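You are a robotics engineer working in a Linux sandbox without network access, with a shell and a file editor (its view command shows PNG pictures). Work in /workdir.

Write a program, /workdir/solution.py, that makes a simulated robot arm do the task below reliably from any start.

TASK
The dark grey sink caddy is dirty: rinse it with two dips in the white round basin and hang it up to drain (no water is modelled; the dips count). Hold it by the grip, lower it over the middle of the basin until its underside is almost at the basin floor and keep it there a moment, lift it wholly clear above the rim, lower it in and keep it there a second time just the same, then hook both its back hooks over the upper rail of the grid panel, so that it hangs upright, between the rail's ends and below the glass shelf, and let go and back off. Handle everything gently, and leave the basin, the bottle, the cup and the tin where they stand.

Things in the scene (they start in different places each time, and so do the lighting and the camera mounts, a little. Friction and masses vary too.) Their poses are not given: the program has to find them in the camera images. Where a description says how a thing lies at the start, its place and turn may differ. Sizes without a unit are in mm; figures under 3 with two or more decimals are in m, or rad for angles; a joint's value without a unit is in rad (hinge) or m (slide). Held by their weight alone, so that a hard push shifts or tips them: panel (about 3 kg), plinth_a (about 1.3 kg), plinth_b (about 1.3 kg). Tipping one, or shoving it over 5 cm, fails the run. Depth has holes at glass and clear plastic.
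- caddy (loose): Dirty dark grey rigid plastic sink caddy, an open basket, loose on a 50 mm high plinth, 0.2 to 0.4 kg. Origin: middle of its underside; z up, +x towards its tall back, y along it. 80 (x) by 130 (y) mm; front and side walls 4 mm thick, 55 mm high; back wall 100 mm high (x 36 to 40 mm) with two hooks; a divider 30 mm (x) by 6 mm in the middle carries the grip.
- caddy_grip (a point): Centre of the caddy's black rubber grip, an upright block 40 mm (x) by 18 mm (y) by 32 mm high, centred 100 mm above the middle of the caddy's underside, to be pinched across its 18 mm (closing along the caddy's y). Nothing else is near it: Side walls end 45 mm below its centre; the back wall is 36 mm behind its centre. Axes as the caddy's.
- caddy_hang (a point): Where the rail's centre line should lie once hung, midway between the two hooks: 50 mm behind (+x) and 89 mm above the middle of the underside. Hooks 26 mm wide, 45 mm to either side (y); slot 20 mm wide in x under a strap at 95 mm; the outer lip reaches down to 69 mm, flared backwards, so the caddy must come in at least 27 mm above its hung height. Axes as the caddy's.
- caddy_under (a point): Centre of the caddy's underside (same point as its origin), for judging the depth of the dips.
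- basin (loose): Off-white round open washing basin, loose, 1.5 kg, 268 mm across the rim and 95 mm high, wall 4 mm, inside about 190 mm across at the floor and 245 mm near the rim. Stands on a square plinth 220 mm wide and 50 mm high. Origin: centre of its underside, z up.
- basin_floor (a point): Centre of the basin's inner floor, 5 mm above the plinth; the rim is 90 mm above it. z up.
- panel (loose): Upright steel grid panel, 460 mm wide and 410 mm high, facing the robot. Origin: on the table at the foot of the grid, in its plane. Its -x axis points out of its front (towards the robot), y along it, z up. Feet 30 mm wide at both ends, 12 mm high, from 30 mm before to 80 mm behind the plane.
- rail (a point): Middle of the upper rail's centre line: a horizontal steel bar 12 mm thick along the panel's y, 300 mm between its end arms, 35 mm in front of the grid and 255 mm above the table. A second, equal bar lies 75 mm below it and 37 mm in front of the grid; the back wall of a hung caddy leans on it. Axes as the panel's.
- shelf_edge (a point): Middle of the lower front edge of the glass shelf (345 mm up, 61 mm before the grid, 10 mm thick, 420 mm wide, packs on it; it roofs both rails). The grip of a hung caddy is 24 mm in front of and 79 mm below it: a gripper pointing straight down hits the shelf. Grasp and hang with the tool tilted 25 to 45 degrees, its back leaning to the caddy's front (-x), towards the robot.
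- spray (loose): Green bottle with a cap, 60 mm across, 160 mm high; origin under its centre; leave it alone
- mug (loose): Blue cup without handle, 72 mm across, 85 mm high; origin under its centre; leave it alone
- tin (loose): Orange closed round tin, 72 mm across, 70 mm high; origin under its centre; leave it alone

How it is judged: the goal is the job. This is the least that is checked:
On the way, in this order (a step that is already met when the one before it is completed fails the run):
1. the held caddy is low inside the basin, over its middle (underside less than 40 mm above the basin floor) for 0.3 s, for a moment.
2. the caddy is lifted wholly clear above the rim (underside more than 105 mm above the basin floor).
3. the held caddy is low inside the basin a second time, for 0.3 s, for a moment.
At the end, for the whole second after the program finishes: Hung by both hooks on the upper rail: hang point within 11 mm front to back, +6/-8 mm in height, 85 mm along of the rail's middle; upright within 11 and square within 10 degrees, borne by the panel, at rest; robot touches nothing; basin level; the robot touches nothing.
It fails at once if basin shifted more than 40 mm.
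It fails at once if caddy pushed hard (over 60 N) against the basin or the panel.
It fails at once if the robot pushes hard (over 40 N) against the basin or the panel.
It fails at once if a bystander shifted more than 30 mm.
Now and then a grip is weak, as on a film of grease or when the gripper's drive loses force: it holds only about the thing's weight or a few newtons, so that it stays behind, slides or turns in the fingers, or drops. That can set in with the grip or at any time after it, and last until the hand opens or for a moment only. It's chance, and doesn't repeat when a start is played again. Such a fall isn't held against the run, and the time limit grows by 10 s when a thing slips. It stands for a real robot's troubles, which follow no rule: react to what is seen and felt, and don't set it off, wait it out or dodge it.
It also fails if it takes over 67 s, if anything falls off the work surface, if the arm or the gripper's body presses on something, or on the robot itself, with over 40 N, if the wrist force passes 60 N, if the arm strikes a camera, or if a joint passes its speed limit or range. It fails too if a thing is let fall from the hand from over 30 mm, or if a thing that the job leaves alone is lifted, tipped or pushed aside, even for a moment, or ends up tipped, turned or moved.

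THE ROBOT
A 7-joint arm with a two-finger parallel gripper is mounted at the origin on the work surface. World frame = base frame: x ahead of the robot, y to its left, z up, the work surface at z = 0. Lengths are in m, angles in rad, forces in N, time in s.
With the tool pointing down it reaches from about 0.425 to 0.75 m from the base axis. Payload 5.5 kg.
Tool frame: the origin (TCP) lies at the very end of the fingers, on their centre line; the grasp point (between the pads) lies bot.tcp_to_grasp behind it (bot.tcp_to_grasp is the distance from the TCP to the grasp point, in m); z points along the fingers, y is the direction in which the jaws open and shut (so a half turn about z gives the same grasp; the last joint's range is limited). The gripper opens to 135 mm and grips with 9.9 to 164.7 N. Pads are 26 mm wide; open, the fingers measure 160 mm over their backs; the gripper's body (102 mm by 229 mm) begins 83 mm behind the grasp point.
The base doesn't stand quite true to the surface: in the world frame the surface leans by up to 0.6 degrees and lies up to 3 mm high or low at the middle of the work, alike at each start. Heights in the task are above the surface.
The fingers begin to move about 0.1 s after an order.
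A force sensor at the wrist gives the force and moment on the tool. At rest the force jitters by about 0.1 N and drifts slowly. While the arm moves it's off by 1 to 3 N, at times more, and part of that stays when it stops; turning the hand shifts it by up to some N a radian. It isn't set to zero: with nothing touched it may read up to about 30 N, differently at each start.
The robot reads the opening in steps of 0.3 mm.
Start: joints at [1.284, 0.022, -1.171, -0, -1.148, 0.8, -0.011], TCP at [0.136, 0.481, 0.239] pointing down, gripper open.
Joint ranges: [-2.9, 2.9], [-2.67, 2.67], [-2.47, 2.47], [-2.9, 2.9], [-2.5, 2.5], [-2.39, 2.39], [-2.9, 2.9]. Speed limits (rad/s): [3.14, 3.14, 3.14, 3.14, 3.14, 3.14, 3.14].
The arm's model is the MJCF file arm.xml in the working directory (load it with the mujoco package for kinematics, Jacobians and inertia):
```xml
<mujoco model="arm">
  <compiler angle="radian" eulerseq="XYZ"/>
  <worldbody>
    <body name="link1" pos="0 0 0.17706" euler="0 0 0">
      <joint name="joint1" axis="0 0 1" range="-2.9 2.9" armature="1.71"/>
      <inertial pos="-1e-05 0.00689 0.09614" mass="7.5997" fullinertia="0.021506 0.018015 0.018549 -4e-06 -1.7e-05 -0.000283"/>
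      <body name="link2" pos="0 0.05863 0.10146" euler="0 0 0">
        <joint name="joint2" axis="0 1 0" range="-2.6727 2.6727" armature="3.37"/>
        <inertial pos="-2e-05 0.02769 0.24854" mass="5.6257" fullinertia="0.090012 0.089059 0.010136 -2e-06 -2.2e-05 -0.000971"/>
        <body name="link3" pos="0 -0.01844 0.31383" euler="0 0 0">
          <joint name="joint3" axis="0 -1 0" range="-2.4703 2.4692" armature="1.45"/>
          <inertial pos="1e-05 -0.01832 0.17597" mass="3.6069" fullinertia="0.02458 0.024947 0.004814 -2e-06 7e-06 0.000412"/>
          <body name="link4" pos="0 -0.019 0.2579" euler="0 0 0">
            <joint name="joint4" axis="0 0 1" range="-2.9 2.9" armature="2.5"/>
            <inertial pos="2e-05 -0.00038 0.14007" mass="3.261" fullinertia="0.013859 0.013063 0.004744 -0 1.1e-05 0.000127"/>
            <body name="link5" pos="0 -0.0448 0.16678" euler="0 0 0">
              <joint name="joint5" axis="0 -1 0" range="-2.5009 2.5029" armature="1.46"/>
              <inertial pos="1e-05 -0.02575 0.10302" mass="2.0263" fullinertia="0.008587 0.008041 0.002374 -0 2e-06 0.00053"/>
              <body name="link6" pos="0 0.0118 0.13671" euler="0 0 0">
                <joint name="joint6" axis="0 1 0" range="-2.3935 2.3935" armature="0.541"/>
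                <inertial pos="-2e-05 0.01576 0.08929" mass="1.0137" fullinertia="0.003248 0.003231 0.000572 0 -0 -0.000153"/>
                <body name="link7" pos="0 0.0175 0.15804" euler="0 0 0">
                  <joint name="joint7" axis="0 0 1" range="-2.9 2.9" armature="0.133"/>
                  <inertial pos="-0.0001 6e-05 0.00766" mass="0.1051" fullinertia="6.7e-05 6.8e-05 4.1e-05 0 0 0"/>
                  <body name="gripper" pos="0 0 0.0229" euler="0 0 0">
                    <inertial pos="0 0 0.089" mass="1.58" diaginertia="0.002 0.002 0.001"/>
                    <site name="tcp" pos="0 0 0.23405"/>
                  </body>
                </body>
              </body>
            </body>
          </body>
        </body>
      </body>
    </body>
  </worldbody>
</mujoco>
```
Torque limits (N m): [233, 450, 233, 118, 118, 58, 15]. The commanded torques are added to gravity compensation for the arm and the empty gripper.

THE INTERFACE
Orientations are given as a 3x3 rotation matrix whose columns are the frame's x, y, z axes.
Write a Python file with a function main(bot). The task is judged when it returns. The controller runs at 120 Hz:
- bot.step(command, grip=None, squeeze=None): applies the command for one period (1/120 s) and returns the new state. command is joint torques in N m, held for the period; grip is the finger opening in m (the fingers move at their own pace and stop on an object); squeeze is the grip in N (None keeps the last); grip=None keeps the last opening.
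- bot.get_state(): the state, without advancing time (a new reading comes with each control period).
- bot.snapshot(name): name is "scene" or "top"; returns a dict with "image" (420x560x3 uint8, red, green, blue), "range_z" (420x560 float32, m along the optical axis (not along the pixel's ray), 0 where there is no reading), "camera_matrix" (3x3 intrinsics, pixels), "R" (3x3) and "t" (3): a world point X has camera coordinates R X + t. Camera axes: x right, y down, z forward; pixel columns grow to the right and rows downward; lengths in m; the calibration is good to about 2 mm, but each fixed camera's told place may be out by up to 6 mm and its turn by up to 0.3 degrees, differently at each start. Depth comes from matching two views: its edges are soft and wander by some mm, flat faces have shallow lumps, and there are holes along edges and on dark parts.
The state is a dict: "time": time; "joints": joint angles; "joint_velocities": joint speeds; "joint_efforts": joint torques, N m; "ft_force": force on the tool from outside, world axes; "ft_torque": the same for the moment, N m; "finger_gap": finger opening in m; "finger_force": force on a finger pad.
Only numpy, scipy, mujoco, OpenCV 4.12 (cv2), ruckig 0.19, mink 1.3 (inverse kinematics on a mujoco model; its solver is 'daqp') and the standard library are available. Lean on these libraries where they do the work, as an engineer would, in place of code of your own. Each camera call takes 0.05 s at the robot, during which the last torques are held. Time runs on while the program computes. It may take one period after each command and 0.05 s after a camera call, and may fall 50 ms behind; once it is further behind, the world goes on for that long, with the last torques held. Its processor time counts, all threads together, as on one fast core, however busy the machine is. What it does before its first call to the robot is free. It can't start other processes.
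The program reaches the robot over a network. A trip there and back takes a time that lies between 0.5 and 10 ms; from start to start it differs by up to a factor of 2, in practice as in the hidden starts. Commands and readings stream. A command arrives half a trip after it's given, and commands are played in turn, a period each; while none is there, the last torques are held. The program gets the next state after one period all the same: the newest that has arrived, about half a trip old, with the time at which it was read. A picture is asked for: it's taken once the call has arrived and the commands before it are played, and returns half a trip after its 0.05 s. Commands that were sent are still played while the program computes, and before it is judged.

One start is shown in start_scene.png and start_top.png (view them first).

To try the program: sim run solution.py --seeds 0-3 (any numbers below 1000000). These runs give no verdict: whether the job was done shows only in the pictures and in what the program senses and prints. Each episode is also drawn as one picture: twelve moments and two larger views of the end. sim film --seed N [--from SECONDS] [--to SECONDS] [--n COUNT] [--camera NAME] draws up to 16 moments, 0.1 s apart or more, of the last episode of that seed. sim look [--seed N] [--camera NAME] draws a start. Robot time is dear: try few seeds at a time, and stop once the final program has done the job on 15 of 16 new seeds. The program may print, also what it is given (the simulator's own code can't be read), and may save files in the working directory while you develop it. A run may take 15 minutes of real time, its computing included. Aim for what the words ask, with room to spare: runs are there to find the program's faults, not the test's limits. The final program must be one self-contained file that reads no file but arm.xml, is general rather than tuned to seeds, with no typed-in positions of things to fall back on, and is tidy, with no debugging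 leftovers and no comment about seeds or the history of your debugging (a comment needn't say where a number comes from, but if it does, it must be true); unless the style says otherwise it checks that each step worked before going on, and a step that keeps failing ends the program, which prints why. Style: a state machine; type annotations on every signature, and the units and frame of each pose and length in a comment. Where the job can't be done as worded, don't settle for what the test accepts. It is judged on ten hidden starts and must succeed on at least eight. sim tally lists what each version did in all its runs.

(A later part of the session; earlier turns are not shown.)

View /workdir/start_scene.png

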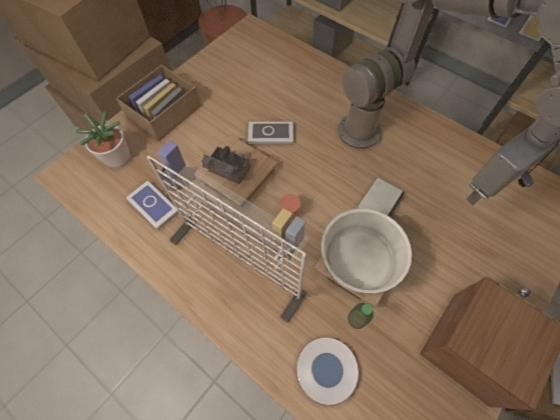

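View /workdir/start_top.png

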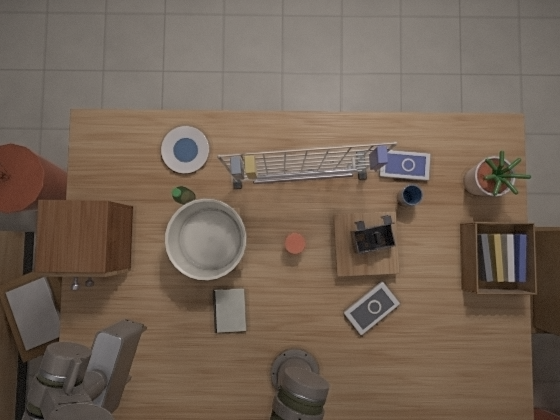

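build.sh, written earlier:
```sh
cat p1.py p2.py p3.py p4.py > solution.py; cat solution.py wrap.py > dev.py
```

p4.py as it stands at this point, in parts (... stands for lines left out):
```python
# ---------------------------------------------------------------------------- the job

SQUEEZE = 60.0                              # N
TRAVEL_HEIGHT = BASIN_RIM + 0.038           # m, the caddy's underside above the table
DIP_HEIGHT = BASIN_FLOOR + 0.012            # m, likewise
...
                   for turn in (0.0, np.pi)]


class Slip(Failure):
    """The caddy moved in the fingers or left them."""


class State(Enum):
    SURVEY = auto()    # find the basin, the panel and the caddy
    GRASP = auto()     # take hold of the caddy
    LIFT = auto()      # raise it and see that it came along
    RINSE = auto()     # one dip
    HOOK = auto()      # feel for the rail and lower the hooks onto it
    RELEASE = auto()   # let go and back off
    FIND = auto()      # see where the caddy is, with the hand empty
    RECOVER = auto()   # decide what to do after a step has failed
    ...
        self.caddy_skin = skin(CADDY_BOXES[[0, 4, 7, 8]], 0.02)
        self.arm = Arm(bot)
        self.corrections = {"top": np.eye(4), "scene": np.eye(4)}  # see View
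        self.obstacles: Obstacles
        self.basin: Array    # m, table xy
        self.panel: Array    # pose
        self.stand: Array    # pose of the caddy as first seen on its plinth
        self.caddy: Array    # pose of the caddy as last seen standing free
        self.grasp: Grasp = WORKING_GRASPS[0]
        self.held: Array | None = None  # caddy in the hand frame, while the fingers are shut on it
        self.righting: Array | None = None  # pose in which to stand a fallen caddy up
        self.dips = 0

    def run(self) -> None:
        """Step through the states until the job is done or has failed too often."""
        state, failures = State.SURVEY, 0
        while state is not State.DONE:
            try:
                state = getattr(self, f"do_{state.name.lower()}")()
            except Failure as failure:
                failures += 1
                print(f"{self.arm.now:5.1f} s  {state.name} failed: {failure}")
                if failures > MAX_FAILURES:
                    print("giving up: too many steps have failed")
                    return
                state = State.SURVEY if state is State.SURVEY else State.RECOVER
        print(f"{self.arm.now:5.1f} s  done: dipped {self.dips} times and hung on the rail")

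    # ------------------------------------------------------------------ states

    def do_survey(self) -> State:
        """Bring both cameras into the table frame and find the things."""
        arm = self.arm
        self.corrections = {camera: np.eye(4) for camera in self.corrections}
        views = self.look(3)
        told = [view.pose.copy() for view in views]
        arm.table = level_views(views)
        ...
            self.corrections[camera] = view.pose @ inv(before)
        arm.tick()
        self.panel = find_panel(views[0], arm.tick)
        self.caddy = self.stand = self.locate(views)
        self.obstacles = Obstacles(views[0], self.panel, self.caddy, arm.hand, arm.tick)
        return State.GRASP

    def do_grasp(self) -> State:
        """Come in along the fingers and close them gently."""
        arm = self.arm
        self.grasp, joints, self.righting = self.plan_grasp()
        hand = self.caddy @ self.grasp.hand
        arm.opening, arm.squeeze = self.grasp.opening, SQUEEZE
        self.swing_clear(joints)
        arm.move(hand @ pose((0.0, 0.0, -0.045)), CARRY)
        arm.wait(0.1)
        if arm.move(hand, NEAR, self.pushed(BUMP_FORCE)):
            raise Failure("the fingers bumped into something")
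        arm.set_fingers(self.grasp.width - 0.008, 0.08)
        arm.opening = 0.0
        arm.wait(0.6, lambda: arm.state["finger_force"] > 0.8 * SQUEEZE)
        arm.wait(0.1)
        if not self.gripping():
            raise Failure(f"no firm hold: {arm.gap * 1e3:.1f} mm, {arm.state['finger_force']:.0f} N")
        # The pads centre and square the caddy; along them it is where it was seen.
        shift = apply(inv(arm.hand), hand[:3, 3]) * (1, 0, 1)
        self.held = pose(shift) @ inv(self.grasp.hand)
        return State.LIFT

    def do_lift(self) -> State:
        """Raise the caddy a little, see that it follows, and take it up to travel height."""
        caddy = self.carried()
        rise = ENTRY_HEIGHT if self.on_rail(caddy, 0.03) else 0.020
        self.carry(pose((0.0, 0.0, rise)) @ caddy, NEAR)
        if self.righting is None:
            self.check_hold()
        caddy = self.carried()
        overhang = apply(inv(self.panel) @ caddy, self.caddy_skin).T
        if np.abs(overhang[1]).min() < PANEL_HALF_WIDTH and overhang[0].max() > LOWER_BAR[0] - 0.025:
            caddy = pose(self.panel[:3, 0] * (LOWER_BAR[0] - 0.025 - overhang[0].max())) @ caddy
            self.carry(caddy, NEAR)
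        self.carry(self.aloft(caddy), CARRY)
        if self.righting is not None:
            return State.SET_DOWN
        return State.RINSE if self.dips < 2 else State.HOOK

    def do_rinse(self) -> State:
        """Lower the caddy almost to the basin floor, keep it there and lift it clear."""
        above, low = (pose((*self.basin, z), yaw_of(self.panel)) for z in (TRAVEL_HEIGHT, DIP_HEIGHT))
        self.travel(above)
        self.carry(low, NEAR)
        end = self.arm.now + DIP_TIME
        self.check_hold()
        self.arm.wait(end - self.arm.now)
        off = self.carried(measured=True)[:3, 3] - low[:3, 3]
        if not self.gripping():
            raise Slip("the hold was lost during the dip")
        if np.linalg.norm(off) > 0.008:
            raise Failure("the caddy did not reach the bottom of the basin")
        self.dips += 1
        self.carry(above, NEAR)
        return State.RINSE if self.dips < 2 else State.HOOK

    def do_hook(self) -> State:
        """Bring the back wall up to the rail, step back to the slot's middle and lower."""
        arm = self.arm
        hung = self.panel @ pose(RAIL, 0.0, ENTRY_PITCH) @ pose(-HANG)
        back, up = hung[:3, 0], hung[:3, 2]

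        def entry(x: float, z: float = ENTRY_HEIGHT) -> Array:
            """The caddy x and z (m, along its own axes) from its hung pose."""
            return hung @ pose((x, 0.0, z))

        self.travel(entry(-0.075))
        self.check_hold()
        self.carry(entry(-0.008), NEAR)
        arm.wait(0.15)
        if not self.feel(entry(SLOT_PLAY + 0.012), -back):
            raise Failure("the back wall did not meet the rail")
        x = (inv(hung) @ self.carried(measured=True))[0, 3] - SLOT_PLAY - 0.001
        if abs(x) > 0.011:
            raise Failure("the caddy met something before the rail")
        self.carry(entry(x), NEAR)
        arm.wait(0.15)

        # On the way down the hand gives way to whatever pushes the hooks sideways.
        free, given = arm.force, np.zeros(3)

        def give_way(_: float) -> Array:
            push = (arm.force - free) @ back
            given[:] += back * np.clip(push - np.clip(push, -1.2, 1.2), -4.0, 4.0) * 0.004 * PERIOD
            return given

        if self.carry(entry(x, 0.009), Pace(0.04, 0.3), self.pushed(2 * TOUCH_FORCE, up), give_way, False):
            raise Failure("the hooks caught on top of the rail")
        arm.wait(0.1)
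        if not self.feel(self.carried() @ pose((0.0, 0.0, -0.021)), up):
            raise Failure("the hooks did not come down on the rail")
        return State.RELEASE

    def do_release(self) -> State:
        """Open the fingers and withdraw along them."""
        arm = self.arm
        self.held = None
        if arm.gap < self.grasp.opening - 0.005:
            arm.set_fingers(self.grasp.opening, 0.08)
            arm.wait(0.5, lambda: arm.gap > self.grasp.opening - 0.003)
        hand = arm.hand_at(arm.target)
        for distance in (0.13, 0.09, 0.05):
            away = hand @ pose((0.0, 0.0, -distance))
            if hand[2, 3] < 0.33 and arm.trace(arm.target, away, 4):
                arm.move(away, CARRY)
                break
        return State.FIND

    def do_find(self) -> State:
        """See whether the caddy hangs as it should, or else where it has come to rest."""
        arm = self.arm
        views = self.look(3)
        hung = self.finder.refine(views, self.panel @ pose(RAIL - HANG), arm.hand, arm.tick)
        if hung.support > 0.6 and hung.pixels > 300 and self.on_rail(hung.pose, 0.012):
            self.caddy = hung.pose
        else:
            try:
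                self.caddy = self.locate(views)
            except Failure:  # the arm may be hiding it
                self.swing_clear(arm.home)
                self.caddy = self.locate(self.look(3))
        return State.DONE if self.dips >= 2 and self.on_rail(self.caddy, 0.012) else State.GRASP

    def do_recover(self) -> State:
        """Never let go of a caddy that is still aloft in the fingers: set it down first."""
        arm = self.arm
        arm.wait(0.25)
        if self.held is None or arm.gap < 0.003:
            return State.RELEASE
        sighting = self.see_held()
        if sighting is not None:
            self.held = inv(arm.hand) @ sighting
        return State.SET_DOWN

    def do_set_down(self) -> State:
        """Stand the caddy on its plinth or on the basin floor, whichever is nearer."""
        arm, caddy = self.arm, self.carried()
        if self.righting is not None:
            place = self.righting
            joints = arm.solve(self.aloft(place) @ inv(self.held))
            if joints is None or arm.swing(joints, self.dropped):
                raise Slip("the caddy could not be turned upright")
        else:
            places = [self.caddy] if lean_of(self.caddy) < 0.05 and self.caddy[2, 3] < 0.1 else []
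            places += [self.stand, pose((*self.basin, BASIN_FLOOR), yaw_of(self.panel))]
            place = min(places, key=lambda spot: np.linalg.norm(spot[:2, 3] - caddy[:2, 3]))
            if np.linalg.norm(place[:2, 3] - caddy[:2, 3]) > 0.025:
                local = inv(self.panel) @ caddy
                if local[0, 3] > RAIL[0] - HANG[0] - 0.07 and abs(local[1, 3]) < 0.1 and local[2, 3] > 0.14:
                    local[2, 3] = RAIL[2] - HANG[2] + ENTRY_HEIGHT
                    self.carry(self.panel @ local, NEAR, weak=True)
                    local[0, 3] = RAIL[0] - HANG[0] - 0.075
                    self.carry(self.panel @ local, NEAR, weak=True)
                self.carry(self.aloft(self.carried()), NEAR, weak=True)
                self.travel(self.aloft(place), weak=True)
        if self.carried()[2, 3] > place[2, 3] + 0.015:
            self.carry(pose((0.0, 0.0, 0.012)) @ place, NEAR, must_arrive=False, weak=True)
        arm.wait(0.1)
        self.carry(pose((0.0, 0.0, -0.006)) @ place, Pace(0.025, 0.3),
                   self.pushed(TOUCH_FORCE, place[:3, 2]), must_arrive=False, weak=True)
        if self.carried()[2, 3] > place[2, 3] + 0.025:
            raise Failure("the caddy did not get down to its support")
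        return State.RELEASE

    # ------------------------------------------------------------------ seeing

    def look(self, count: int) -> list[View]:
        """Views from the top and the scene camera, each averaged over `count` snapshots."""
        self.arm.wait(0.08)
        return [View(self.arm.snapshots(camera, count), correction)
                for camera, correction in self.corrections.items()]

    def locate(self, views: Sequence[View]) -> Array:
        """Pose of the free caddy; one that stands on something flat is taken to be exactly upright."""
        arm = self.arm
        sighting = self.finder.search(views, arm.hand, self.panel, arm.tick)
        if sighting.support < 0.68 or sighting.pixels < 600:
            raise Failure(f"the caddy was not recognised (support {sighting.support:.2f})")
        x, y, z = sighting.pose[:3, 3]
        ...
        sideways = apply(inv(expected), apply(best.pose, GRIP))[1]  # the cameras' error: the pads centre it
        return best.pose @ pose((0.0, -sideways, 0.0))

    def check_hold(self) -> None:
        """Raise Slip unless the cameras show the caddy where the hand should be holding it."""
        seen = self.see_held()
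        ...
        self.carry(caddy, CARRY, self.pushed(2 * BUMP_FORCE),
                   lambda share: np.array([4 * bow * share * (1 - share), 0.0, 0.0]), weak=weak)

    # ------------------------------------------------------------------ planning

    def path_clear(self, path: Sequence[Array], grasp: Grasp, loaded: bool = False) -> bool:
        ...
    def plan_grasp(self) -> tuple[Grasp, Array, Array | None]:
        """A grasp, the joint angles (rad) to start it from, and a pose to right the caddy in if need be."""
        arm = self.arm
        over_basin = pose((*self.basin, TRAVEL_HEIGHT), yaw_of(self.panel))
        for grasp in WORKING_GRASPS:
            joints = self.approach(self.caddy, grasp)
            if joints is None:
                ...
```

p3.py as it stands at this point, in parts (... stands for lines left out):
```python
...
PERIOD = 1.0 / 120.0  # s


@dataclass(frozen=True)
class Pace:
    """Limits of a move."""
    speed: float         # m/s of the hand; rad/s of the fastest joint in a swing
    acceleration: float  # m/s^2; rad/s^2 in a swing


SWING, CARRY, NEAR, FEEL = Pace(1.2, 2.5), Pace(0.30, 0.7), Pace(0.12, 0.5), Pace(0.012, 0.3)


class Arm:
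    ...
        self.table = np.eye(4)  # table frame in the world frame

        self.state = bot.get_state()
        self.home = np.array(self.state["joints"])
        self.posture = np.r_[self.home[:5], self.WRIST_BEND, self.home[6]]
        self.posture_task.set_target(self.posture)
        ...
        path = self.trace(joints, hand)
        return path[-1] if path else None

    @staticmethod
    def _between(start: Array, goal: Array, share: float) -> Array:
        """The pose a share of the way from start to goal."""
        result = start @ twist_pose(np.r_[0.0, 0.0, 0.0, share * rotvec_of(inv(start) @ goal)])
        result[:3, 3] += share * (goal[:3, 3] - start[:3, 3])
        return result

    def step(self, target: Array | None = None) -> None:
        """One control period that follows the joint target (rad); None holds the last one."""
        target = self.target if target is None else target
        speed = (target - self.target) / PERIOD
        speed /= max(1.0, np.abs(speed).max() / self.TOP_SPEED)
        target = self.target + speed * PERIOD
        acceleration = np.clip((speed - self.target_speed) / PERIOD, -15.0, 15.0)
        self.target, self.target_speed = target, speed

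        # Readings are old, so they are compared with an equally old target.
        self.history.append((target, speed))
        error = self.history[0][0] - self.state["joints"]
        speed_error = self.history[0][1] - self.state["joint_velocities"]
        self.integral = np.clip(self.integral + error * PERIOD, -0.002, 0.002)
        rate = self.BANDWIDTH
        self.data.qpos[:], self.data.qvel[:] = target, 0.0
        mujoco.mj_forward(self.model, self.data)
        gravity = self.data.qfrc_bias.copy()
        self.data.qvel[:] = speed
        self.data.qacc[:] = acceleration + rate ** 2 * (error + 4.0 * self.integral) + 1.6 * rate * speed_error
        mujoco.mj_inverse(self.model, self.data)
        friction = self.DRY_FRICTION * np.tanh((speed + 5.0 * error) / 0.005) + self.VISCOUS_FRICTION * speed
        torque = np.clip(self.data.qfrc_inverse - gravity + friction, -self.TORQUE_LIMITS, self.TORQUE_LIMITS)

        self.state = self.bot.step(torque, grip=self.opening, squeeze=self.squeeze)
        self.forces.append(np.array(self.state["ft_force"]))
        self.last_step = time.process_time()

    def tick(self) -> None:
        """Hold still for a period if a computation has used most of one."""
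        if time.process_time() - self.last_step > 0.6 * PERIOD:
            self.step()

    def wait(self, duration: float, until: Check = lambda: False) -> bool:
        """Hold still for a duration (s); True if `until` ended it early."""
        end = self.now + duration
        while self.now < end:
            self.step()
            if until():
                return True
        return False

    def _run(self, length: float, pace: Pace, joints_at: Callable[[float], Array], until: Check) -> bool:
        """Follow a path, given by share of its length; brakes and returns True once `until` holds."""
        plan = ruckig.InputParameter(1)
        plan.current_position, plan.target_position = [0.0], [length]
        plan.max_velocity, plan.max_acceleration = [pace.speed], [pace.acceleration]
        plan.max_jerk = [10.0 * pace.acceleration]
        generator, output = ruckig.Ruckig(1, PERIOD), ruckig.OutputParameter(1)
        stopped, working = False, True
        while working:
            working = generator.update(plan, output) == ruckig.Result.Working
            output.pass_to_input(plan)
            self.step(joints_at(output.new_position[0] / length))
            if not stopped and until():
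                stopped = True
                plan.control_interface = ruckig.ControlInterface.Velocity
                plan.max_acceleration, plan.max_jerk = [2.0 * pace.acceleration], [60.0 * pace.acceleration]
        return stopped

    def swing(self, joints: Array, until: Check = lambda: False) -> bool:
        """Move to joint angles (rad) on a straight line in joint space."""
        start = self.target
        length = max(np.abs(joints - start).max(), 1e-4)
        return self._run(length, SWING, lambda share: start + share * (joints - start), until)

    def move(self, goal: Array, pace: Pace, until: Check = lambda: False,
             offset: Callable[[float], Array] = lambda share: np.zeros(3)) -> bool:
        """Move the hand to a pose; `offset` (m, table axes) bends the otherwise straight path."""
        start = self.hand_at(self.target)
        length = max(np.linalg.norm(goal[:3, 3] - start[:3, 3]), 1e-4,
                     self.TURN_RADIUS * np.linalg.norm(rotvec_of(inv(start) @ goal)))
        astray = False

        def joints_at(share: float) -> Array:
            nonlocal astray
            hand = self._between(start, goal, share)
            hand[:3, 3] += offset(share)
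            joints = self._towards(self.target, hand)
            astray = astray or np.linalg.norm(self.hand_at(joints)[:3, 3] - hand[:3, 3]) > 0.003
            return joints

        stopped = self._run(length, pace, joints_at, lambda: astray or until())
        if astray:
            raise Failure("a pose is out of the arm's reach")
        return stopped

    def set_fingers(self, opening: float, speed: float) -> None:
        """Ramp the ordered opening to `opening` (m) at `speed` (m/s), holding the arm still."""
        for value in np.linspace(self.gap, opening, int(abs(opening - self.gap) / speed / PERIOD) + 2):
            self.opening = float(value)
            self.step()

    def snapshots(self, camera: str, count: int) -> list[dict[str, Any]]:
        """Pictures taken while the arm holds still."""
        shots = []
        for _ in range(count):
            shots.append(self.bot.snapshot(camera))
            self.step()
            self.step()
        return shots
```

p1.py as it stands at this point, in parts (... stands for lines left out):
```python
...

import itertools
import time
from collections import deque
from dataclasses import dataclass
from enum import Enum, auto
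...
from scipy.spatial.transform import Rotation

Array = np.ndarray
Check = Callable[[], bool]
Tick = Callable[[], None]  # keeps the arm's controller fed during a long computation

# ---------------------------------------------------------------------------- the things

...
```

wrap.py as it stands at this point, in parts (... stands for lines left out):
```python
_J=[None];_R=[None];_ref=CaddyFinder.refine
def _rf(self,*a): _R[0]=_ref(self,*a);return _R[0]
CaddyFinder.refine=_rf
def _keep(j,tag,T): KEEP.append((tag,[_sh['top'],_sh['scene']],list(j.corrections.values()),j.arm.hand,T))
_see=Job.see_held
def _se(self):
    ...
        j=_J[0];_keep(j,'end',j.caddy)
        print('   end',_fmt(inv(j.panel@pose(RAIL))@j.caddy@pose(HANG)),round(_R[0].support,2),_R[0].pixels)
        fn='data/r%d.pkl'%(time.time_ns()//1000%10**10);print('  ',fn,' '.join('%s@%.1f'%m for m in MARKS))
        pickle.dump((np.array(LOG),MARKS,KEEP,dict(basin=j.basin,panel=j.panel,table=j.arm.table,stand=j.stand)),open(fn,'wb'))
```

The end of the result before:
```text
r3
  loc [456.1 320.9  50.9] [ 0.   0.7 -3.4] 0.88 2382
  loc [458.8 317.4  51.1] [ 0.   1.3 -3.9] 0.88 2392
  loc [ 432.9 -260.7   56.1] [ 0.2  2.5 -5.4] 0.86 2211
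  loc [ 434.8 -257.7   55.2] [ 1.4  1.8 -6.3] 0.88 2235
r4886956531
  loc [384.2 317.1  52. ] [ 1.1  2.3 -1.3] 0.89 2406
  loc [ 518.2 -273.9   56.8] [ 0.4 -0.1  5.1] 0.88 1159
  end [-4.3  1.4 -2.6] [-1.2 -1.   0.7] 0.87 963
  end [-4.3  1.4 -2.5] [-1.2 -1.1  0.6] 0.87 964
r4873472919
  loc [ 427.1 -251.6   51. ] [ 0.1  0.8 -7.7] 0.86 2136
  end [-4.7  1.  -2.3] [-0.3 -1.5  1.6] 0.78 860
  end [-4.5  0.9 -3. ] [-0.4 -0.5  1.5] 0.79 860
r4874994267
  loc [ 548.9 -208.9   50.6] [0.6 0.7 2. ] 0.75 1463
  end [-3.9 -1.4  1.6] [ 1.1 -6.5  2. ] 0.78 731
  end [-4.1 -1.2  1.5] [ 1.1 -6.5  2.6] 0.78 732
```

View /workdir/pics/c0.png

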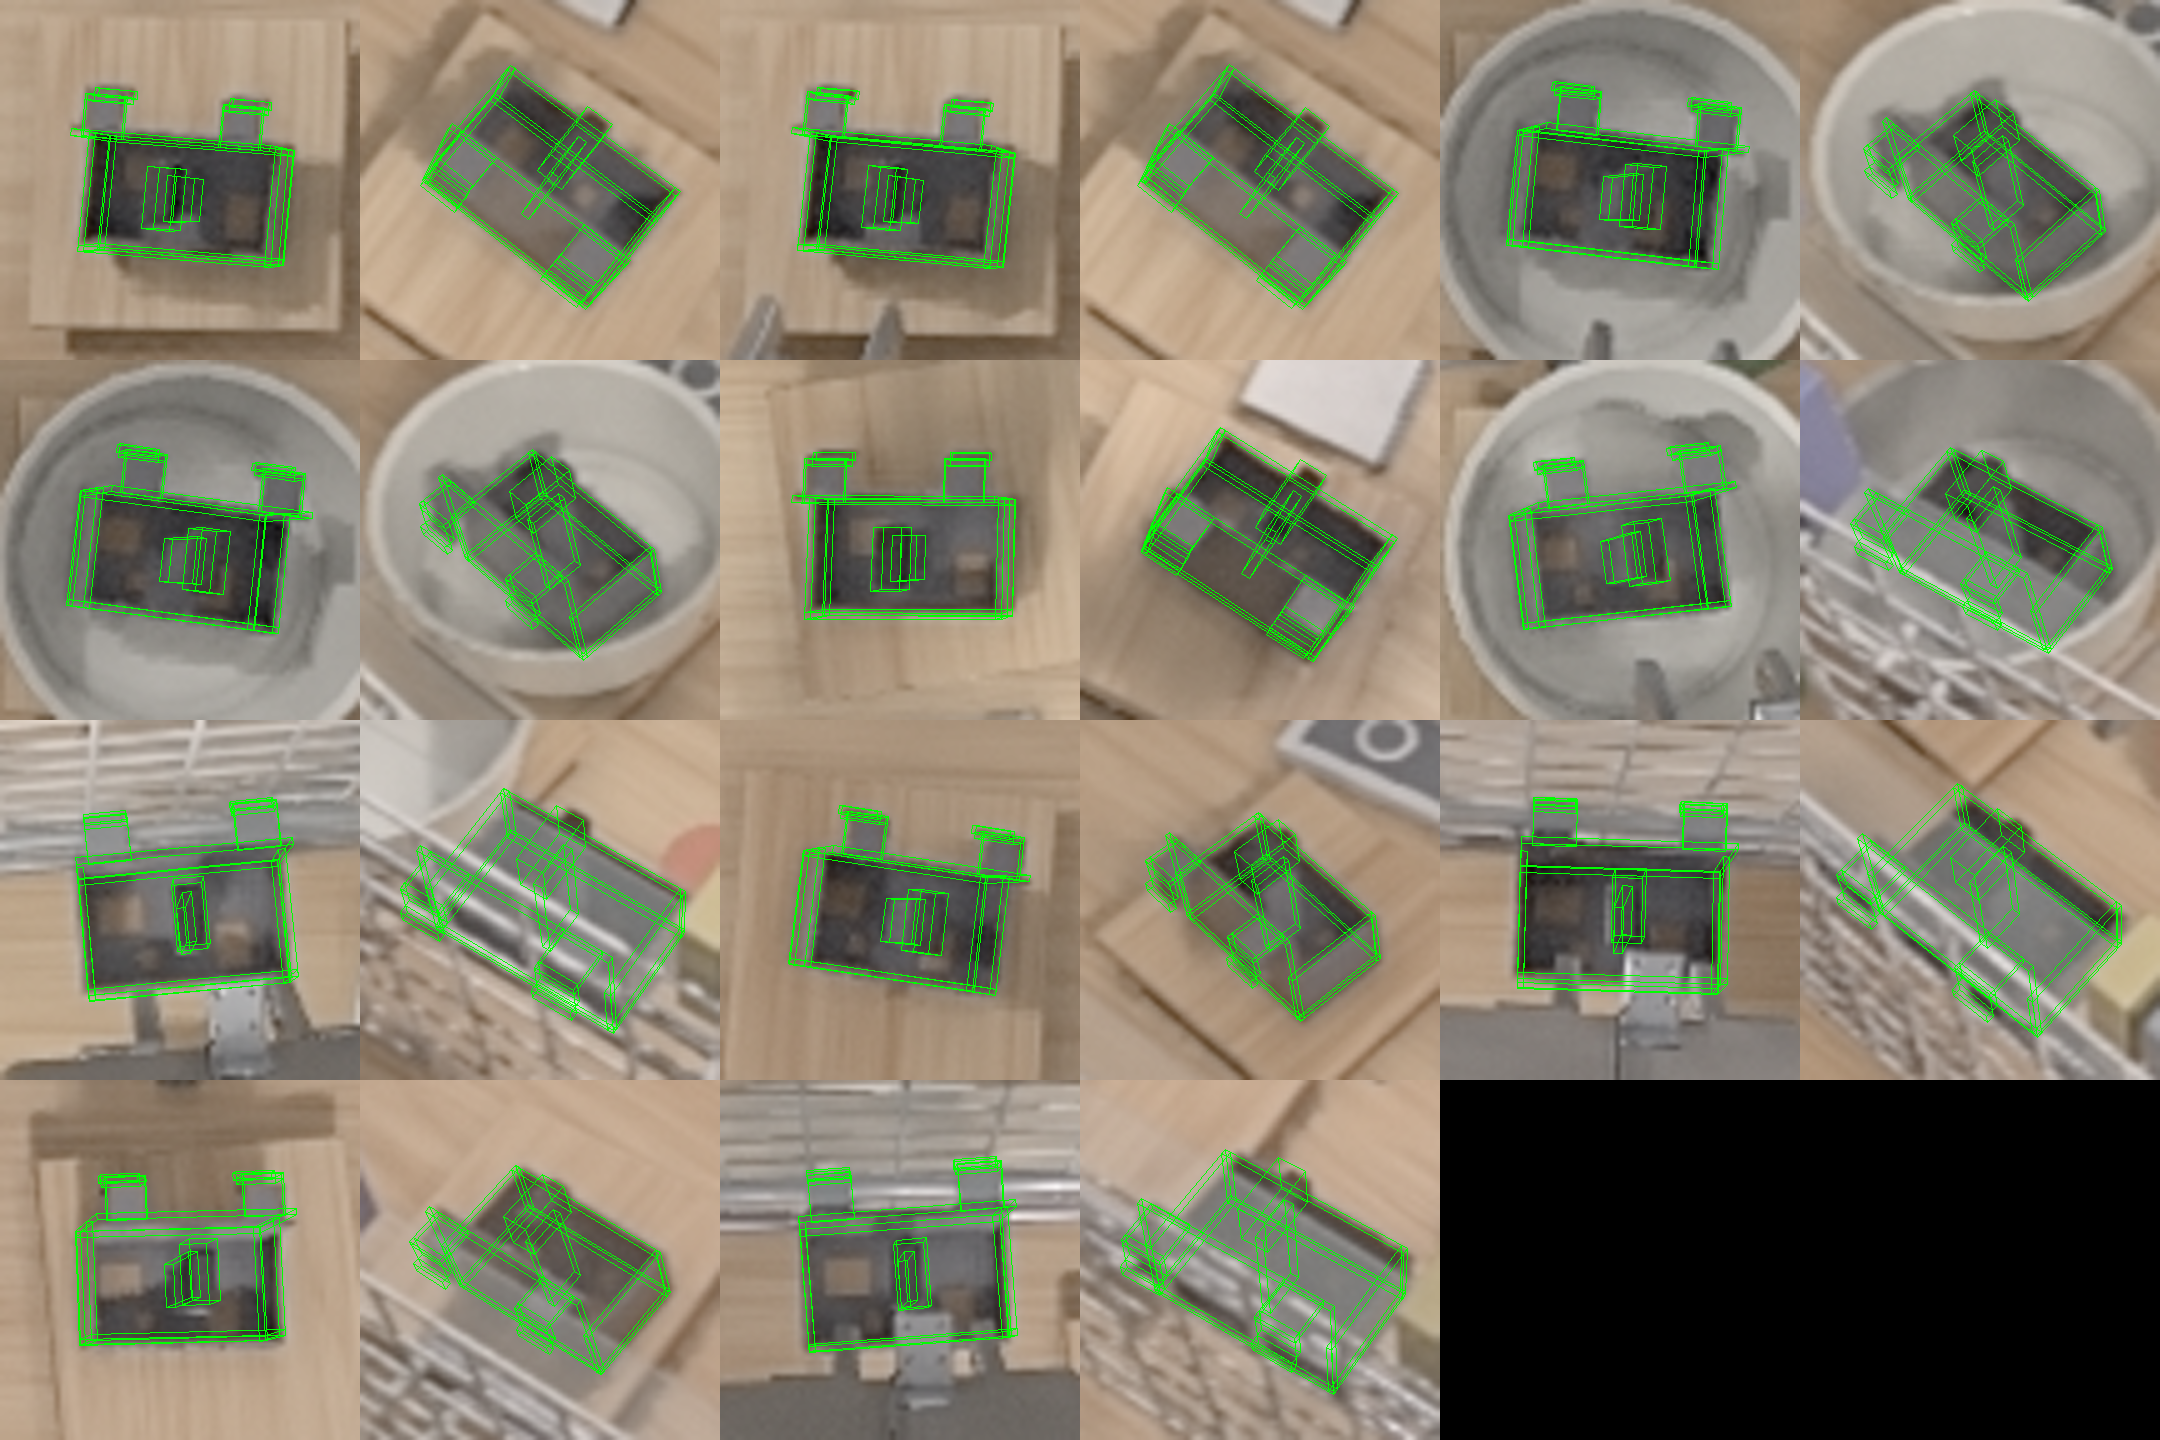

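```bash
cd /workdir; python - <<'E'
s=open('p4.py').read()
def rep(a,b,new):
    global s
    i=s.index(a);j=s.index(b,i);s=s[:i]+new+s[j:]
rep('SQUEEZE = 60.0','@dataclass(frozen=True)\nclass Grasp','''SQUEEZE, HARD_SQUEEZE = 60.0, 130.0         # N: as a rule, and once the caddy has slipped
TRAVEL_HEIGHT = BASIN_RIM + 0.038           # m, the caddy's underside above the table
DIP_HEIGHT = BASIN_FLOOR + 0.012            # m, likewise
DIP_TIME = 0.9                              # s at the bottom of each dip
ENTRY_HEIGHT = 0.042                        # m above the hung height at which the hooks cross the rail
ENTRY_PITCH = np.radians(4.0)               # rad; keeps the underside off the lower bar
STAND_OFF = 0.075                           # m before the hung place, where the hold is checked
TOUCH_FORCE, BUMP_FORCE = 2.5, 9.0          # N: felt on purpose, and met by accident
LAST_REGRASP = 45.0                         # s; later than this, a weak hold has to do
MAX_TRIES = 4                               # failures of one state that end the program


''')
rep('class Slip(','class State(','''class Slip(Failure):
    """The caddy moved in the fingers or left them."""


class Hold(Enum):
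    FIRM = auto()
    FALTERING = auto()  # the force on the pads has dropped
    SLIPPERY = auto()   # the caddy has moved in the fingers at full force


''')
s=s.replace('''    HOOK = auto()      # feel for the rail and lower the hooks onto it
''','''    HOOK = auto()      # bring the hooks over the rail
    SEAT = auto()      # lower them onto it
''')
rep("        self.obstacles: Obstacles","    # ------------------------------------------------------------------ states",'''        self.obstacles: Obstacles
        self.basin: Array  # m, table xy
        self.panel: Array  # pose
        self.stand: Array  # pose of the caddy as first seen on its plinth
        self.caddy: Array  # pose of the caddy as last seen out of the hand
        self.grasp = WORKING_GRASPS[0]
        self.engaged = False                # the fingers are at the caddy
        self.held: Array | None = None      # caddy in the hand frame, while the fingers are shut on it
        self.hold = Hold.FIRM
        self.righting: Array | None = None  # pose in which to stand a fallen caddy up
        self.dips = 0

    def run(self) -> None:
        """Step through the states until the job is done or one of them keeps failing."""
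        state, failures = State.SURVEY, Counter()
        while state is not State.DONE:
            try:
                state = getattr(self, f"do_{state.name.lower()}")()
            except Failure as failure:
                failures[state] += 1
                print(f"{self.arm.now:5.1f} s  {state.name} failed: {failure}")
                if failures[state] >= MAX_TRIES:
                    print(f"giving up: {state.name} has failed {MAX_TRIES} times")
                    return
                state = State.SURVEY if state is State.SURVEY else State.RECOVER
        print(f"{self.arm.now:5.1f} s  done: the caddy was dipped twice and hangs on the rail")

    def next_task(self) -> State:
        """The state that carries on with the job, the caddy being in the hand."""
        return State.RINSE if self.dips < 2 else State.HOOK

''')
s=s.replace('''        self.caddy = self.stand = self.locate(views)''','''        self.finder.panel, self.finder.basin = self.panel, self.basin
        self.caddy = self.stand = self.locate(views)''')
rep("    def do_grasp(","    # ------------------------------------------------------------------ seeing",'''    def do_grasp(self) -> State:
        """Come in along the fingers and close them gently."""
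        arm = self.arm
        self.grasp, joints, self.righting = self.plan_grasp()
        hand = self.caddy @ self.grasp.hand
        arm.opening, arm.squeeze = self.grasp.opening, SQUEEZE
        self.swing_clear(joints)
        self.engaged = True
        if (arm.move(hand @ pose((0.0, 0.0, -0.045)), CARRY, self.pushed(BUMP_FORCE))
                or arm.move(hand, NEAR, self.pushed(BUMP_FORCE))):
            raise Failure("the fingers bumped into something")
        arm.set_fingers(self.grasp.width + 0.020, 0.15)
        arm.set_fingers(self.grasp.width - 0.006, 0.045)
        arm.opening = 0.0
        arm.wait(0.5, self.gripping)
        arm.wait(0.05)
        if not self.gripping():
            raise Failure(f"no firm hold: {arm.gap * 1e3:.1f} mm, {arm.state['finger_force']:.0f} N")
        # The pads centre and square the caddy; along them it is where it was seen.
        shift = apply(inv(arm.hand), hand[:3, 3]) * (1, 0, 1)
        self.held, self.hold = pose(shift) @ inv(self.grasp.hand), Hold.FIRM
        return State.LIFT

    def do_lift(self) -> State:
        """Raise the caddy a little and see that it follows."""
        self.carry(pose((0.0, 0.0, 0.020)) @ self.carried(), NEAR)
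        if self.righting is not None:
            return State.SET_DOWN
        self.check_hold(self.see_held())
        return self.next_task()

    def do_rinse(self) -> State:
        """From clear above the rim, lower the caddy almost to the basin floor and keep it there."""
        arm = self.arm
        above, low = (pose((*self.basin, z), yaw_of(self.panel)) for z in (TRAVEL_HEIGHT, DIP_HEIGHT))
        self.rise()
        self.travel(above)
        self.carry(low, DIP)
        end = arm.now + DIP_TIME
        seen = self.see_held()
        arm.wait(end - arm.now)
        if seen is not None and not self.dropped():
            if np.linalg.norm(seen[:2, 3] - self.basin) > 0.025 or seen[2, 3] > DIP_HEIGHT + 0.012:
                raise Failure("the caddy did not reach the bottom of the basin")
            self.dips += 1
        self.check_hold(seen)
        return self.next_task()

    def do_hook(self) -> State:
        """Bring the back wall up to the rail and step back to the middle of the hooks' slot."""
        self.rise()
        self.travel(self.entry(-STAND_OFF))
        self.check_hold(self.see_held())
        self.carry(self.entry(-0.008), NEAR)
        x = 0.0  # m; a caddy that gives in the fingers cannot feel for the rail, so the cameras must do
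        if self.hold is Hold.FIRM:
            if not self.feel(self.entry(SLOT_PLAY + 0.011), -self.entry(0.0)[:3, 0]):
                self.tighten(Hold.SLIPPERY)
                raise Slip("the back wall did not meet the rail")
            x = (inv(self.entry(0.0)) @ self.carried(measured=True))[0, 3] - SLOT_PLAY
            if x < -0.011:
                raise Failure("the caddy met something before the rail")
        self.carry(self.entry(x - 0.001), NEAR)
        return State.SEAT

    def do_seat(self) -> State:
        """Lower the hooks until the rail bears them; a weak hold is no reason to stop here."""
        arm = self.arm
        back, up = self.entry(0.0)[:3, 0], self.entry(0.0)[:3, 2]
        arm.wait(0.15)
        free, given = arm.force, np.zeros(3)

        def give_way(_: float) -> Array:
            """Offset (m) by which the hand yields to a push on the hooks from the front or back."""
            push = (arm.force - free) @ back
            given[:] += back * np.clip(push - np.clip(push, -1.2, 1.2), -4.0, 4.0) * 0.004 * PERIOD
            return given

        near = self.carried() @ pose((0.0, 0.0, 0.009 - ENTRY_HEIGHT))
        if self.probe(near, LOWER, self.pushed(2 * TOUCH_FORCE, up), self.dropped, give_way):
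            raise Failure("the hooks caught on top of the rail")
        firm = self.hold is Hold.FIRM and self.gripping()
        felt = self.feel(self.carried() @ pose((0.0, 0.0, -0.019 if firm else -0.013)), up, self.dropped)
        if not (felt and firm and self.on_rail(self.carried(measured=True), 0.012)):
            seen = self.see_held()
            if seen is None or not self.on_rail(seen, 0.010, np.radians(20.0)):
                raise Failure("the hooks did not come down on the rail")
        return State.RELEASE

    def do_release(self) -> State:
        """Open the fingers and withdraw along them."""
        arm = self.arm
        self.held = None
        arm.set_fingers(self.grasp.opening, 0.08)
        if not arm.wait(0.6, lambda: arm.gap > self.grasp.opening - 0.004):
            raise Failure("the fingers did not open")
        hand = arm.hand_at(arm.target)
        for distance in (0.13, 0.09, 0.05):
            away = hand @ pose((0.0, 0.0, -distance))
            if arm.trace(arm.target, away, 4):
                if arm.move(away, CARRY, self.pushed(BUMP_FORCE)):
                    raise Failure("the hand caught on something as it withdrew")
                break
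        self.engaged = False
        return State.FIND

    def do_find(self) -> State:
        """See whether the caddy hangs as it should, or else where it has come to rest."""
        arm = self.arm
        views = self.look(3)
        hung = self.finder.refine(views, self.panel @ pose(RAIL - HANG), arm.hand, arm.tick)
        if hung.support > 0.6 and hung.pixels > 300 and self.on_rail(hung.pose, 0.012):
            self.caddy = hung.pose
        else:
            try:
                self.caddy = self.locate(views)
            except Failure:  # the arm may be hiding it
                self.swing_clear(arm.home)
                self.caddy = self.locate(self.look(3))
        return State.DONE if self.dips >= 2 and self.on_rail(self.caddy, 0.012) else State.GRASP

    def do_recover(self) -> State:
        """Carry on if the hold allows, or else take hold afresh; never let go of a caddy aloft."""
        arm = self.arm
        arm.wait(0.2)
        if not self.engaged:
            return State.FIND
        seen = None if self.held is None or self.dropped() else self.see_held()
        if self.held is None or self.dropped():
            return State.RELEASE
        if seen is None:
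            return State.SET_DOWN
        self.held = inv(arm.hand) @ seen
        if self.hold is Hold.FALTERING and self.gripping():
            self.hold = Hold.FIRM
        slide, turn = self.displacement(self.grasp.hand @ self.held)
        if self.righting is not None or slide > 0.016 or turn > np.radians(16.0):
            return State.SET_DOWN
        rail_is_next = self.dips >= 2 and seen[2, 3] > BASIN_RIM
        if self.hold is Hold.FIRM or rail_is_next or arm.now > LAST_REGRASP:
            return self.next_task()
        return State.SET_DOWN

    def do_set_down(self) -> State:
        """Stand the caddy where it was picked up, on its plinth or in the basin, whichever is nearest."""
        arm, caddy = self.arm, self.carried()
        if self.hold is Hold.FIRM:
            self.hold = Hold.SLIPPERY  # from here on only a drop is worth stopping for
        if self.righting is not None:
            place = self.righting
            self.rise()
            joints = arm.solve(self.aloft(place) @ inv(self.held))
            if joints is None or arm.swing(joints, self.dropped):
                raise Slip("the caddy could not be turned upright")
        else:
            def distance(spot: Array) -> float:
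                return float(np.linalg.norm(spot[:2, 3] - caddy[:2, 3]))

            places = [self.stand, pose((*self.basin, BASIN_FLOOR), yaw_of(self.panel))]
            if distance(self.caddy) < 0.03 and lean_of(self.caddy) < 0.01 and self.caddy[2, 3] < 0.06:
                places = [self.caddy]
            place = min(places, key=distance)
            if distance(place) > 0.03:
                self.rise()
                self.travel(self.aloft(place))
        if self.carried()[2, 3] > place[2, 3] + 0.010:
            self.probe(pose((0.0, 0.0, 0.008)) @ place, DIP, self.pushed(BUMP_FORCE), self.dropped)
        self.feel(pose((0.0, 0.0, -0.006)) @ place, place[:3, 2], self.dropped)
        if self.carried()[2, 3] > place[2, 3] + 0.022:
            raise Failure("the caddy did not get down to its support")
        return State.RELEASE

''')
s=s.replace("views, arm.hand, self.panel, arm.tick)","views, arm.hand, arm.tick)").replace("sighting.support < 0.68 or sighting.pixels < 600","sighting.support < 0.62 or sighting.pixels < 600")
rep("    def check_hold(","    # ------------------------------------------------------------------ planning",'''    @staticmethod
    def displacement(change: Array) -> tuple[float, float]:
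        """How far the grip slides (m) and turns (rad) under a change of pose in the caddy frame."""
        return float(np.linalg.norm(apply(change, GRIP) - GRIP)), float(np.linalg.norm(rotvec_of(change)))

    def check_hold(self, seen: Array | None) -> None:
        """Raise Slip if a firmly held caddy is not `seen` where it should be; follow a weakly held one."""
        if self.lost():
            self.tighten(Hold.FALTERING)
            raise Slip("the fingers lost their hold")
        if seen is None:
            self.tighten(Hold.SLIPPERY)
            raise Slip("the caddy is not seen in the hand")
        slide, turn = self.displacement(inv(self.carried(measured=True)) @ seen)
        if self.hold is not Hold.FIRM:
            self.held = inv(self.arm.hand) @ seen
        elif slide > 0.007 or turn > np.radians(7.5):
            self.tighten(Hold.SLIPPERY)
            raise Slip(f"the caddy slid {slide * 1e3:.0f} mm and turned {np.degrees(turn):.0f} degrees")

    def on_rail(self, caddy: Array, tolerance: float, lean: float = np.radians(11.0)) -> bool:
        """Whether a caddy pose is square, within `lean` (rad) of upright and `tolerance` (m) of hung."""
        local = inv(self.panel) @ caddy
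        off = np.abs(apply(local, HANG) - RAIL)
        return bool(max(off[0], off[2]) < tolerance and off[1] < 0.08
                    and lean_of(local) < lean and abs(yaw_of(local)) < np.radians(9.0))

    # ------------------------------------------------------------------ feeling

    def gripping(self) -> bool:
        """Whether the fingers are shut, with the force ordered, on something of the expected width."""
        return (abs(self.arm.gap - self.grasp.width) < 0.003
                and self.arm.state["finger_force"] > 0.975 * self.arm.squeeze)

    def dropped(self) -> bool:
        """Whether the fingers have shut on nothing."""
        return self.arm.gap < 0.003

    def lost(self) -> bool:
        """Whether a firm hold has weakened or a weak one is gone."""
        return not self.gripping() if self.hold is Hold.FIRM else self.dropped()

    def tighten(self, hold: Hold) -> None:
        """Note that the hold is weak, and squeeze harder."""
        self.hold = hold if self.hold is Hold.FIRM else self.hold
        self.arm.squeeze = HARD_SQUEEZE

    def pushed(self, limit: float, direction: Array | None = None) -> Check:
        """A check for the wrist force changing by `limit` (N), along a direction or in any."""
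        before = self.arm.force

        def check() -> bool:
            change = self.arm.force - before
            return bool((np.linalg.norm(change) if direction is None else change @ direction) > limit)

        return check

    # ------------------------------------------------------------------ moving the caddy

    def carried(self, measured: bool = False) -> Array:
        """Pose of the held caddy, by the arm's target or by its measured joints."""
        return (self.arm.hand if measured else self.arm.hand_at(self.arm.target)) @ self.held

    def aloft(self, caddy: Array) -> Array:
        """A caddy pose raised until all of it is at least at travel height."""
        lowest = apply(caddy, self.finder.corners)[:, 2].min()
        return pose((0.0, 0.0, max(0.0, TRAVEL_HEIGHT - lowest))) @ caddy

    def entry(self, x: float) -> Array:
        """Pose of the caddy with its hooks above the rail, moved by x (m) along its own x axis."""
        return self.panel @ pose(RAIL, 0.0, ENTRY_PITCH) @ pose((x, 0.0, ENTRY_HEIGHT) - HANG)

    def probe(self, caddy: Array, pace: Pace, touched: Check, lost: Check, offset: Offset = straight) -> bool:
        """Move the held caddy towards a pose; True if `touched` ended the move, Slip if `lost` did."""
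        slipped = False

        def until() -> bool:
            nonlocal slipped
            slipped = lost()
            if slipped:
                self.tighten(Hold.FALTERING)
            return slipped or touched()

        stopped = self.arm.move(caddy @ inv(self.held), pace, until, offset)
        if slipped:
            raise Slip("the fingers lost their hold")
        return stopped

    def carry(self, caddy: Array, pace: Pace, offset: Offset = straight, limit: float = BUMP_FORCE) -> None:
        """Move the held caddy to a pose through free space; a push of `limit` (N) is a failure."""
        if self.probe(caddy, pace, self.pushed(limit), self.lost, offset):
            raise Failure("the caddy bumped into something")

    def feel(self, caddy: Array, reaction: Array, lost: Check | None = None) -> bool:
        """Creep towards a caddy pose; True if a push along `reaction` (table axes) was felt first."""
        self.arm.wait(0.15)
        touched, still_there = self.pushed(TOUCH_FORCE, reaction), self.pushed(0.4 * TOUCH_FORCE, reaction)
        while self.probe(caddy, FEEL, touched, lost or self.lost):
            self.arm.wait(0.06)
            if still_there():  # or else it was the sensor's error in motion
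                return True
        return False

    def rise(self) -> None:
        """Take the caddy off the rail or out from under it, if it is there, and up to travel height."""
        local = inv(self.panel) @ self.carried()
        hang = apply(local, HANG) - RAIL
        if hang[0] > -0.03 and abs(hang[1]) < RAIL_HALF_LENGTH and -0.03 < hang[2] < ENTRY_HEIGHT - 0.002:
            local = pose((0.0, 0.0, ENTRY_HEIGHT - hang[2])) @ local
            self.carry(self.panel @ local, LOWER)
        points = apply(local, self.finder.corners)
        overhang = points[:, 0].max() - (LOWER_BAR[0] - 0.022)
        if overhang > 0 and np.abs(points[:, 1]).min() < PANEL_HALF_WIDTH:
            self.carry(self.panel @ pose((-overhang, 0.0, 0.0)) @ local, NEAR)
        self.carry(self.aloft(self.carried()), DIP)

    def travel(self, caddy: Array) -> None:
        """Carry across the table, bowing the path away from the base so that the arm need not fold."""
        start, goal = self.carried()[:3, 3], caddy[:3, 3]
        bow = 0.0  # m, table x
        if start[1] * goal[1] < 0 and abs(goal[1] - start[1]) > 0.3:
            bow = max(0.0, 0.47 - (start[0] + goal[0]) / 2)
        self.carry(caddy, CARRY, lambda share: np.array([4 * bow * share * (1 - share), 0.0, 0.0]),
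                   1.5 * BUMP_FORCE)

''')
s=s.replace('''        over_basin = pose((*self.basin, TRAVEL_HEIGHT), yaw_of(self.panel))
''','')
open('p4.py','w').write(s)
s=open('p3.py').read()
s=s.replace("SWING, CARRY, NEAR, FEEL = Pace(1.2, 2.5), Pace(0.30, 0.7), Pace(0.12, 0.5), Pace(0.012, 0.3)\n",'''SWING = Pace(1.2, 2.5)
CARRY, DIP, NEAR = Pace(0.30, 0.7), Pace(0.18, 0.5), Pace(0.12, 0.5)
LOWER, FEEL = Pace(0.04, 0.3), Pace(0.012, 0.3)


def straight(_: float) -> Array:
    """The offset (m) of a path that is not bent."""
    return np.zeros(3)
''')
s=s.replace('''until: Check = lambda: False,
             offset: Callable[[float], Array] = lambda share: np.zeros(3)) -> bool:''','''until: Check, offset: Offset = straight) -> bool:''')
s=s.replace('''        length = max(np.linalg.norm(goal[:3, 3] - start[:3, 3]), 1e-4,
                     self.TURN_RADIUS * np.linalg.norm(rotvec_of(inv(start) @ goal)))
''','''        length = max(np.linalg.norm(goal[:3, 3] - start[:3, 3]),
                     self.TURN_RADIUS * np.linalg.norm(rotvec_of(inv(start) @ goal)))
        if length < 2e-4:
            return False
''')
s=s.replace("self.home = np.array","self.home = np.array")
open('p3.py','w').write(s)
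s=open('p1.py').read()
s=s.replace("Check = Callable[[], bool]\n","Check = Callable[[], bool]\nOffset = Callable[[float], Array]  # share of a path -> sideways shift (m, table axes)\n").replace("import deque","import Counter, deque")
open('p1.py','w').write(s)
s=open('wrap.py').read()
s=s.replace("def _keep(j,tag,T): KEEP.append((tag,[_sh['top'],_sh['scene']],","""def _av(sh):
    v=View(sh,np.eye(4));d=dict(sh[0]);d['image']=v.image.round().astype(np.uint8);d['range_z']=np.nan_to_num(v.depth).astype(np.float32);return [d]
def _keep(j,tag,T): KEEP.append((tag,[_sh['top'],_sh['scene']],""").replace("pickle.dump((np.array(LOG),MARKS,KEEP,","pickle.dump((np.array(LOG),MARKS,[(k[0],[_av(x) for x in k[1]],*k[2:]) for k in KEEP[:1]+KEEP[1:][-16:]],")
open('wrap.py','w').write(s)
E
rm data/r4896996966.pkl; sh build.sh; time sim run dev.py --seeds 5-10
```

```text
seed 5: ran (33.32 s, 0.06 s of it while the program computed)
  peaks (forces smoothed over 0.04 s; joint_speed as a share of its limit): {'wrist_N': 5.65, 'joint_speed': 0.57}
  printed:
       0.8 loc [512.4 233.1  50. ] [ 0.   0.  -7.7] 0.82 2345
       5.9 held [-5.8  0.   0.2] [0.  3.5 0. ] 0.72 871
       10.5 held [-3.7  0.1  2.1] [0.  5.4 0. ] 0.78 621
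       13.7 held [-1.1  0.   1.8] [0.  8.5 0. ] 0.7 640
     14.2 s  RINSE failed: the caddy slid 2 mm and turned 9 degrees
       14.7 held [-2.9  0.   2.3] [0.  6.5 0. ] 0.81 647
       15.8 feel True [-127.3 -226.2 -105.2]
       18.2 loc [ 487.3 -229.7   55. ] [0.  0.  0.1] 0.84 1580
       22.5 held [-0.7  0.1  1.9] [0.  5.8 0. ] 0.79 579
       25.1 held [ 4. -0. -1.] [-0.   3.5  0. ] 0.9 697
       27.2 feel True [ 4.5  0.  41.6]
       29.9 feel True [-3.3  0.5  0.1]
     32.0 s  done: the caddy was dipped twice and hangs on the rail
       end [-10.7  -1.6   0.7] [-1.  -5.7  3. ] 0.79 899
       data/r5289628306.pkl survey@0.0 grasp@0.8 lift@5.1 rinse@5.9 rinse@11.1 recover@14.2 set_down@14.7 release@15.8 find@17.5 grasp@18.2 lift@21.7 hook@22.5 seat@27.5 release@29.9 find@31.5
seed 6: ran (26.59 s, 0.1 s of it while the program computed)
  peaks (forces smoothed over 0.04 s; joint_speed as a share of its limit): {'wrist_N': 5.63, 'joint_speed': 0.38}
  printed:
       0.9 loc [ 513.7 -309.1   50. ] [  0.    0.  -22.2] 0.88 1922
       6.8 held [-0.8  0.  -0.3] [0.  3.3 0. ] 0.92 633
       11.7 held [-3.5  0.1 -0.9] [0.  3.7 0. ] 0.89 817
       14.8 held [-3.7  0.   0.3] [-0.   4.3  0. ] 0.91 764
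       18.0 held [-2.1  0.1  0.2] [-0.   4.3  0. ] 0.87 762
       20.5 feel True [10.1 -0.1 41.3]
       23.1 feel True [2.3 0.1 0.2]
     25.3 s  done: the caddy was dipped twice and hangs on the rail
       end [ 2.5 -0.6  3.8] [ 0.6 -7.7 -0.1] 0.69 841
       data/r5283786190.pkl survey@0.0 grasp@0.9 lift@6.0 rinse@6.8 rinse@12.3 hook@15.4 seat@20.8 release@23.1 find@24.8
seed 7: ran (25.25 s, 0.12 s of it while the program computed)
  peaks (forces smoothed over 0.04 s; joint_speed as a share of its limit): {'wrist_N': 6.17, 'joint_speed': 0.7}
  printed:
       0.8 loc [459.  266.2  50. ] [  0.    0.  -17.2] 0.89 2511
       6.1 held [-0.6  0.   0.2] [ 0.   0.8 -0. ] 0.85 1248
       10.7 held [-0.4 -0.1 -0.3] [-0.   1.2 -0. ] 0.9 1150
       13.8 held [-0.6  0.  -0. ] [-0.   1.7  0. ] 0.88 1106
       17.1 held [ 1.2 -0.1  0.6] [ 0.   3.2 -0. ] 0.88 857
       19.0 feel True [ 3.4  0.2 41.8]
       21.7 feel True [-4.2  0.2 -0.1]
     23.9 s  done: the caddy was dipped twice and hangs on the rail
       end [-9.6 -1.3  0.2] [-0.4 -5.1  2. ] 0.85 891
       data/r5281932422.pkl survey@0.0 grasp@0.8 lift@5.4 rinse@6.1 rinse@11.3 hook@14.5 seat@19.3 release@21.7 find@23.3
seed 8: ran (26.97 s, 0.06 s of it while the program computed)
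  peaks (forces smoothed over 0.04 s; joint_speed as a share of its limit): {'wrist_N': 4.74, 'joint_speed': 0.45}
  printed:
       0.8 loc [ 479.7 -320.9   50. ] [  0.   0. -18.] 0.81 1679
       6.8 held [-2.6  0.1  0. ] [0.  2.2 0. ] 0.88 581
       11.7 held [-3.7 -0.  -2.5] [ 0.  -0.2 -0. ] 0.9 1122
       14.8 held [-3.  -0.   1.2] [-0.   6.2 -0. ] 0.82 1050
       18.4 held [-3.2  0.1 -0.1] [-0.   2.5  0. ] 0.82 561
       20.8 feel True [ 8.6 -0.  41.4]
       23.5 feel True [ 0.7  0.  -0.5]
     25.7 s  done: the caddy was dipped twice and hangs on the rail
       end [-1.  -4.6  2. ] [ 0.6 -6.  -3.4] 0.66 890
       data/r5285875243.pkl survey@0.0 grasp@0.8 lift@6.0 rinse@6.8 rinse@12.4 hook@15.5 seat@21.1 release@23.5 find@25.1
seed 9: ran (25.59 s, 0.05 s of it while the program computed)
  peaks (forces smoothed over 0.04 s; joint_speed as a share of its limit): {'wrist_N': 7.76, 'joint_speed': 0.65}
  printed:
       0.8 loc [500.3 324.9  50. ] [  0.    0.  -26.2] 0.89 2528
       6.2 held [-3.   0.2  2. ] [0.1 2.1 0. ] 0.68 1242
       11.2 held [-1.  -0.  -2.2] [-0.   2.2 -0. ] 0.89 1073
       14.3 held [-0.7  0.1 -2.9] [0.  1.6 0. ] 0.9 1108
       17.5 held [ 1.7 -0.  -1.9] [ 0.   2.6 -0. ] 0.84 946
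       19.5 feel True [ 3.1 -0.3 41.8]
       22.1 feel True [-4.8  0.   0.1]
     24.3 s  done: the caddy was dipped twice and hangs on the rail
       end [-2.6  3.   0.5] [-1.6 -4.7  2.9] 0.72 807
       data/r5301680217.pkl survey@0.0 grasp@0.8 lift@5.4 rinse@6.2 rinse@11.8 hook@14.9 seat@19.8 release@22.1 find@23.8
seed 10: ran (26.96 s, 0.05 s of it while the program computed)
  peaks (forces smoothed over 0.04 s; joint_speed as a share of its limit): {'wrist_N': 6.91, 'joint_speed': 0.49}
  printed:
       0.8 loc [ 555.  -236.5   50. ] [ 0.  0. 10.] 0.87 1511
       6.8 held [-2.1  0.  -0.2] [-0.   1.6  0. ] 0.88 552
       11.6 held [-2.4  0.1  2.9] [0.  1.9 0. ] 0.91 1101
       14.7 held [-2.8 -0.   2.5] [-0.   2.7 -0. ] 0.87 1034
       18.5 held [ 2.5 -0.1  2.4] [-0.   4.9  0. ] 0.88 1038
       20.8 feel True [ 7.4 -0.1 41.5]
       23.5 feel True [-0.5  0.4 -0.9]
     25.7 s  done: the caddy was dipped twice and hangs on the rail
       end [-9.6  0.9 -0.8] [-1.6 -3.5  1.5] 0.78 811
       data/r5304268411.pkl survey@0.0 grasp@0.8 lift@6.0 rinse@6.8 rinse@12.3 hook@15.4 seat@21.1 release@23.5 find@25.1
seed 5 drawn, picture: /workdir/pics/film_19_5.png
seed 6 drawn, picture: /workdir/pics/film_19_6.png
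seed 7 drawn, picture: /workdir/pics/film_19_7.png
seed 8 drawn, picture: /workdir/pics/film_19_8.png
seed 9 drawn, picture: /workdir/pics/film_19_9.png
seed 10 drawn, picture: /workdir/pics/film_19_10.png
6 run

real	0m46.893s
user	0m0.026s
sys	0m0.000s
```

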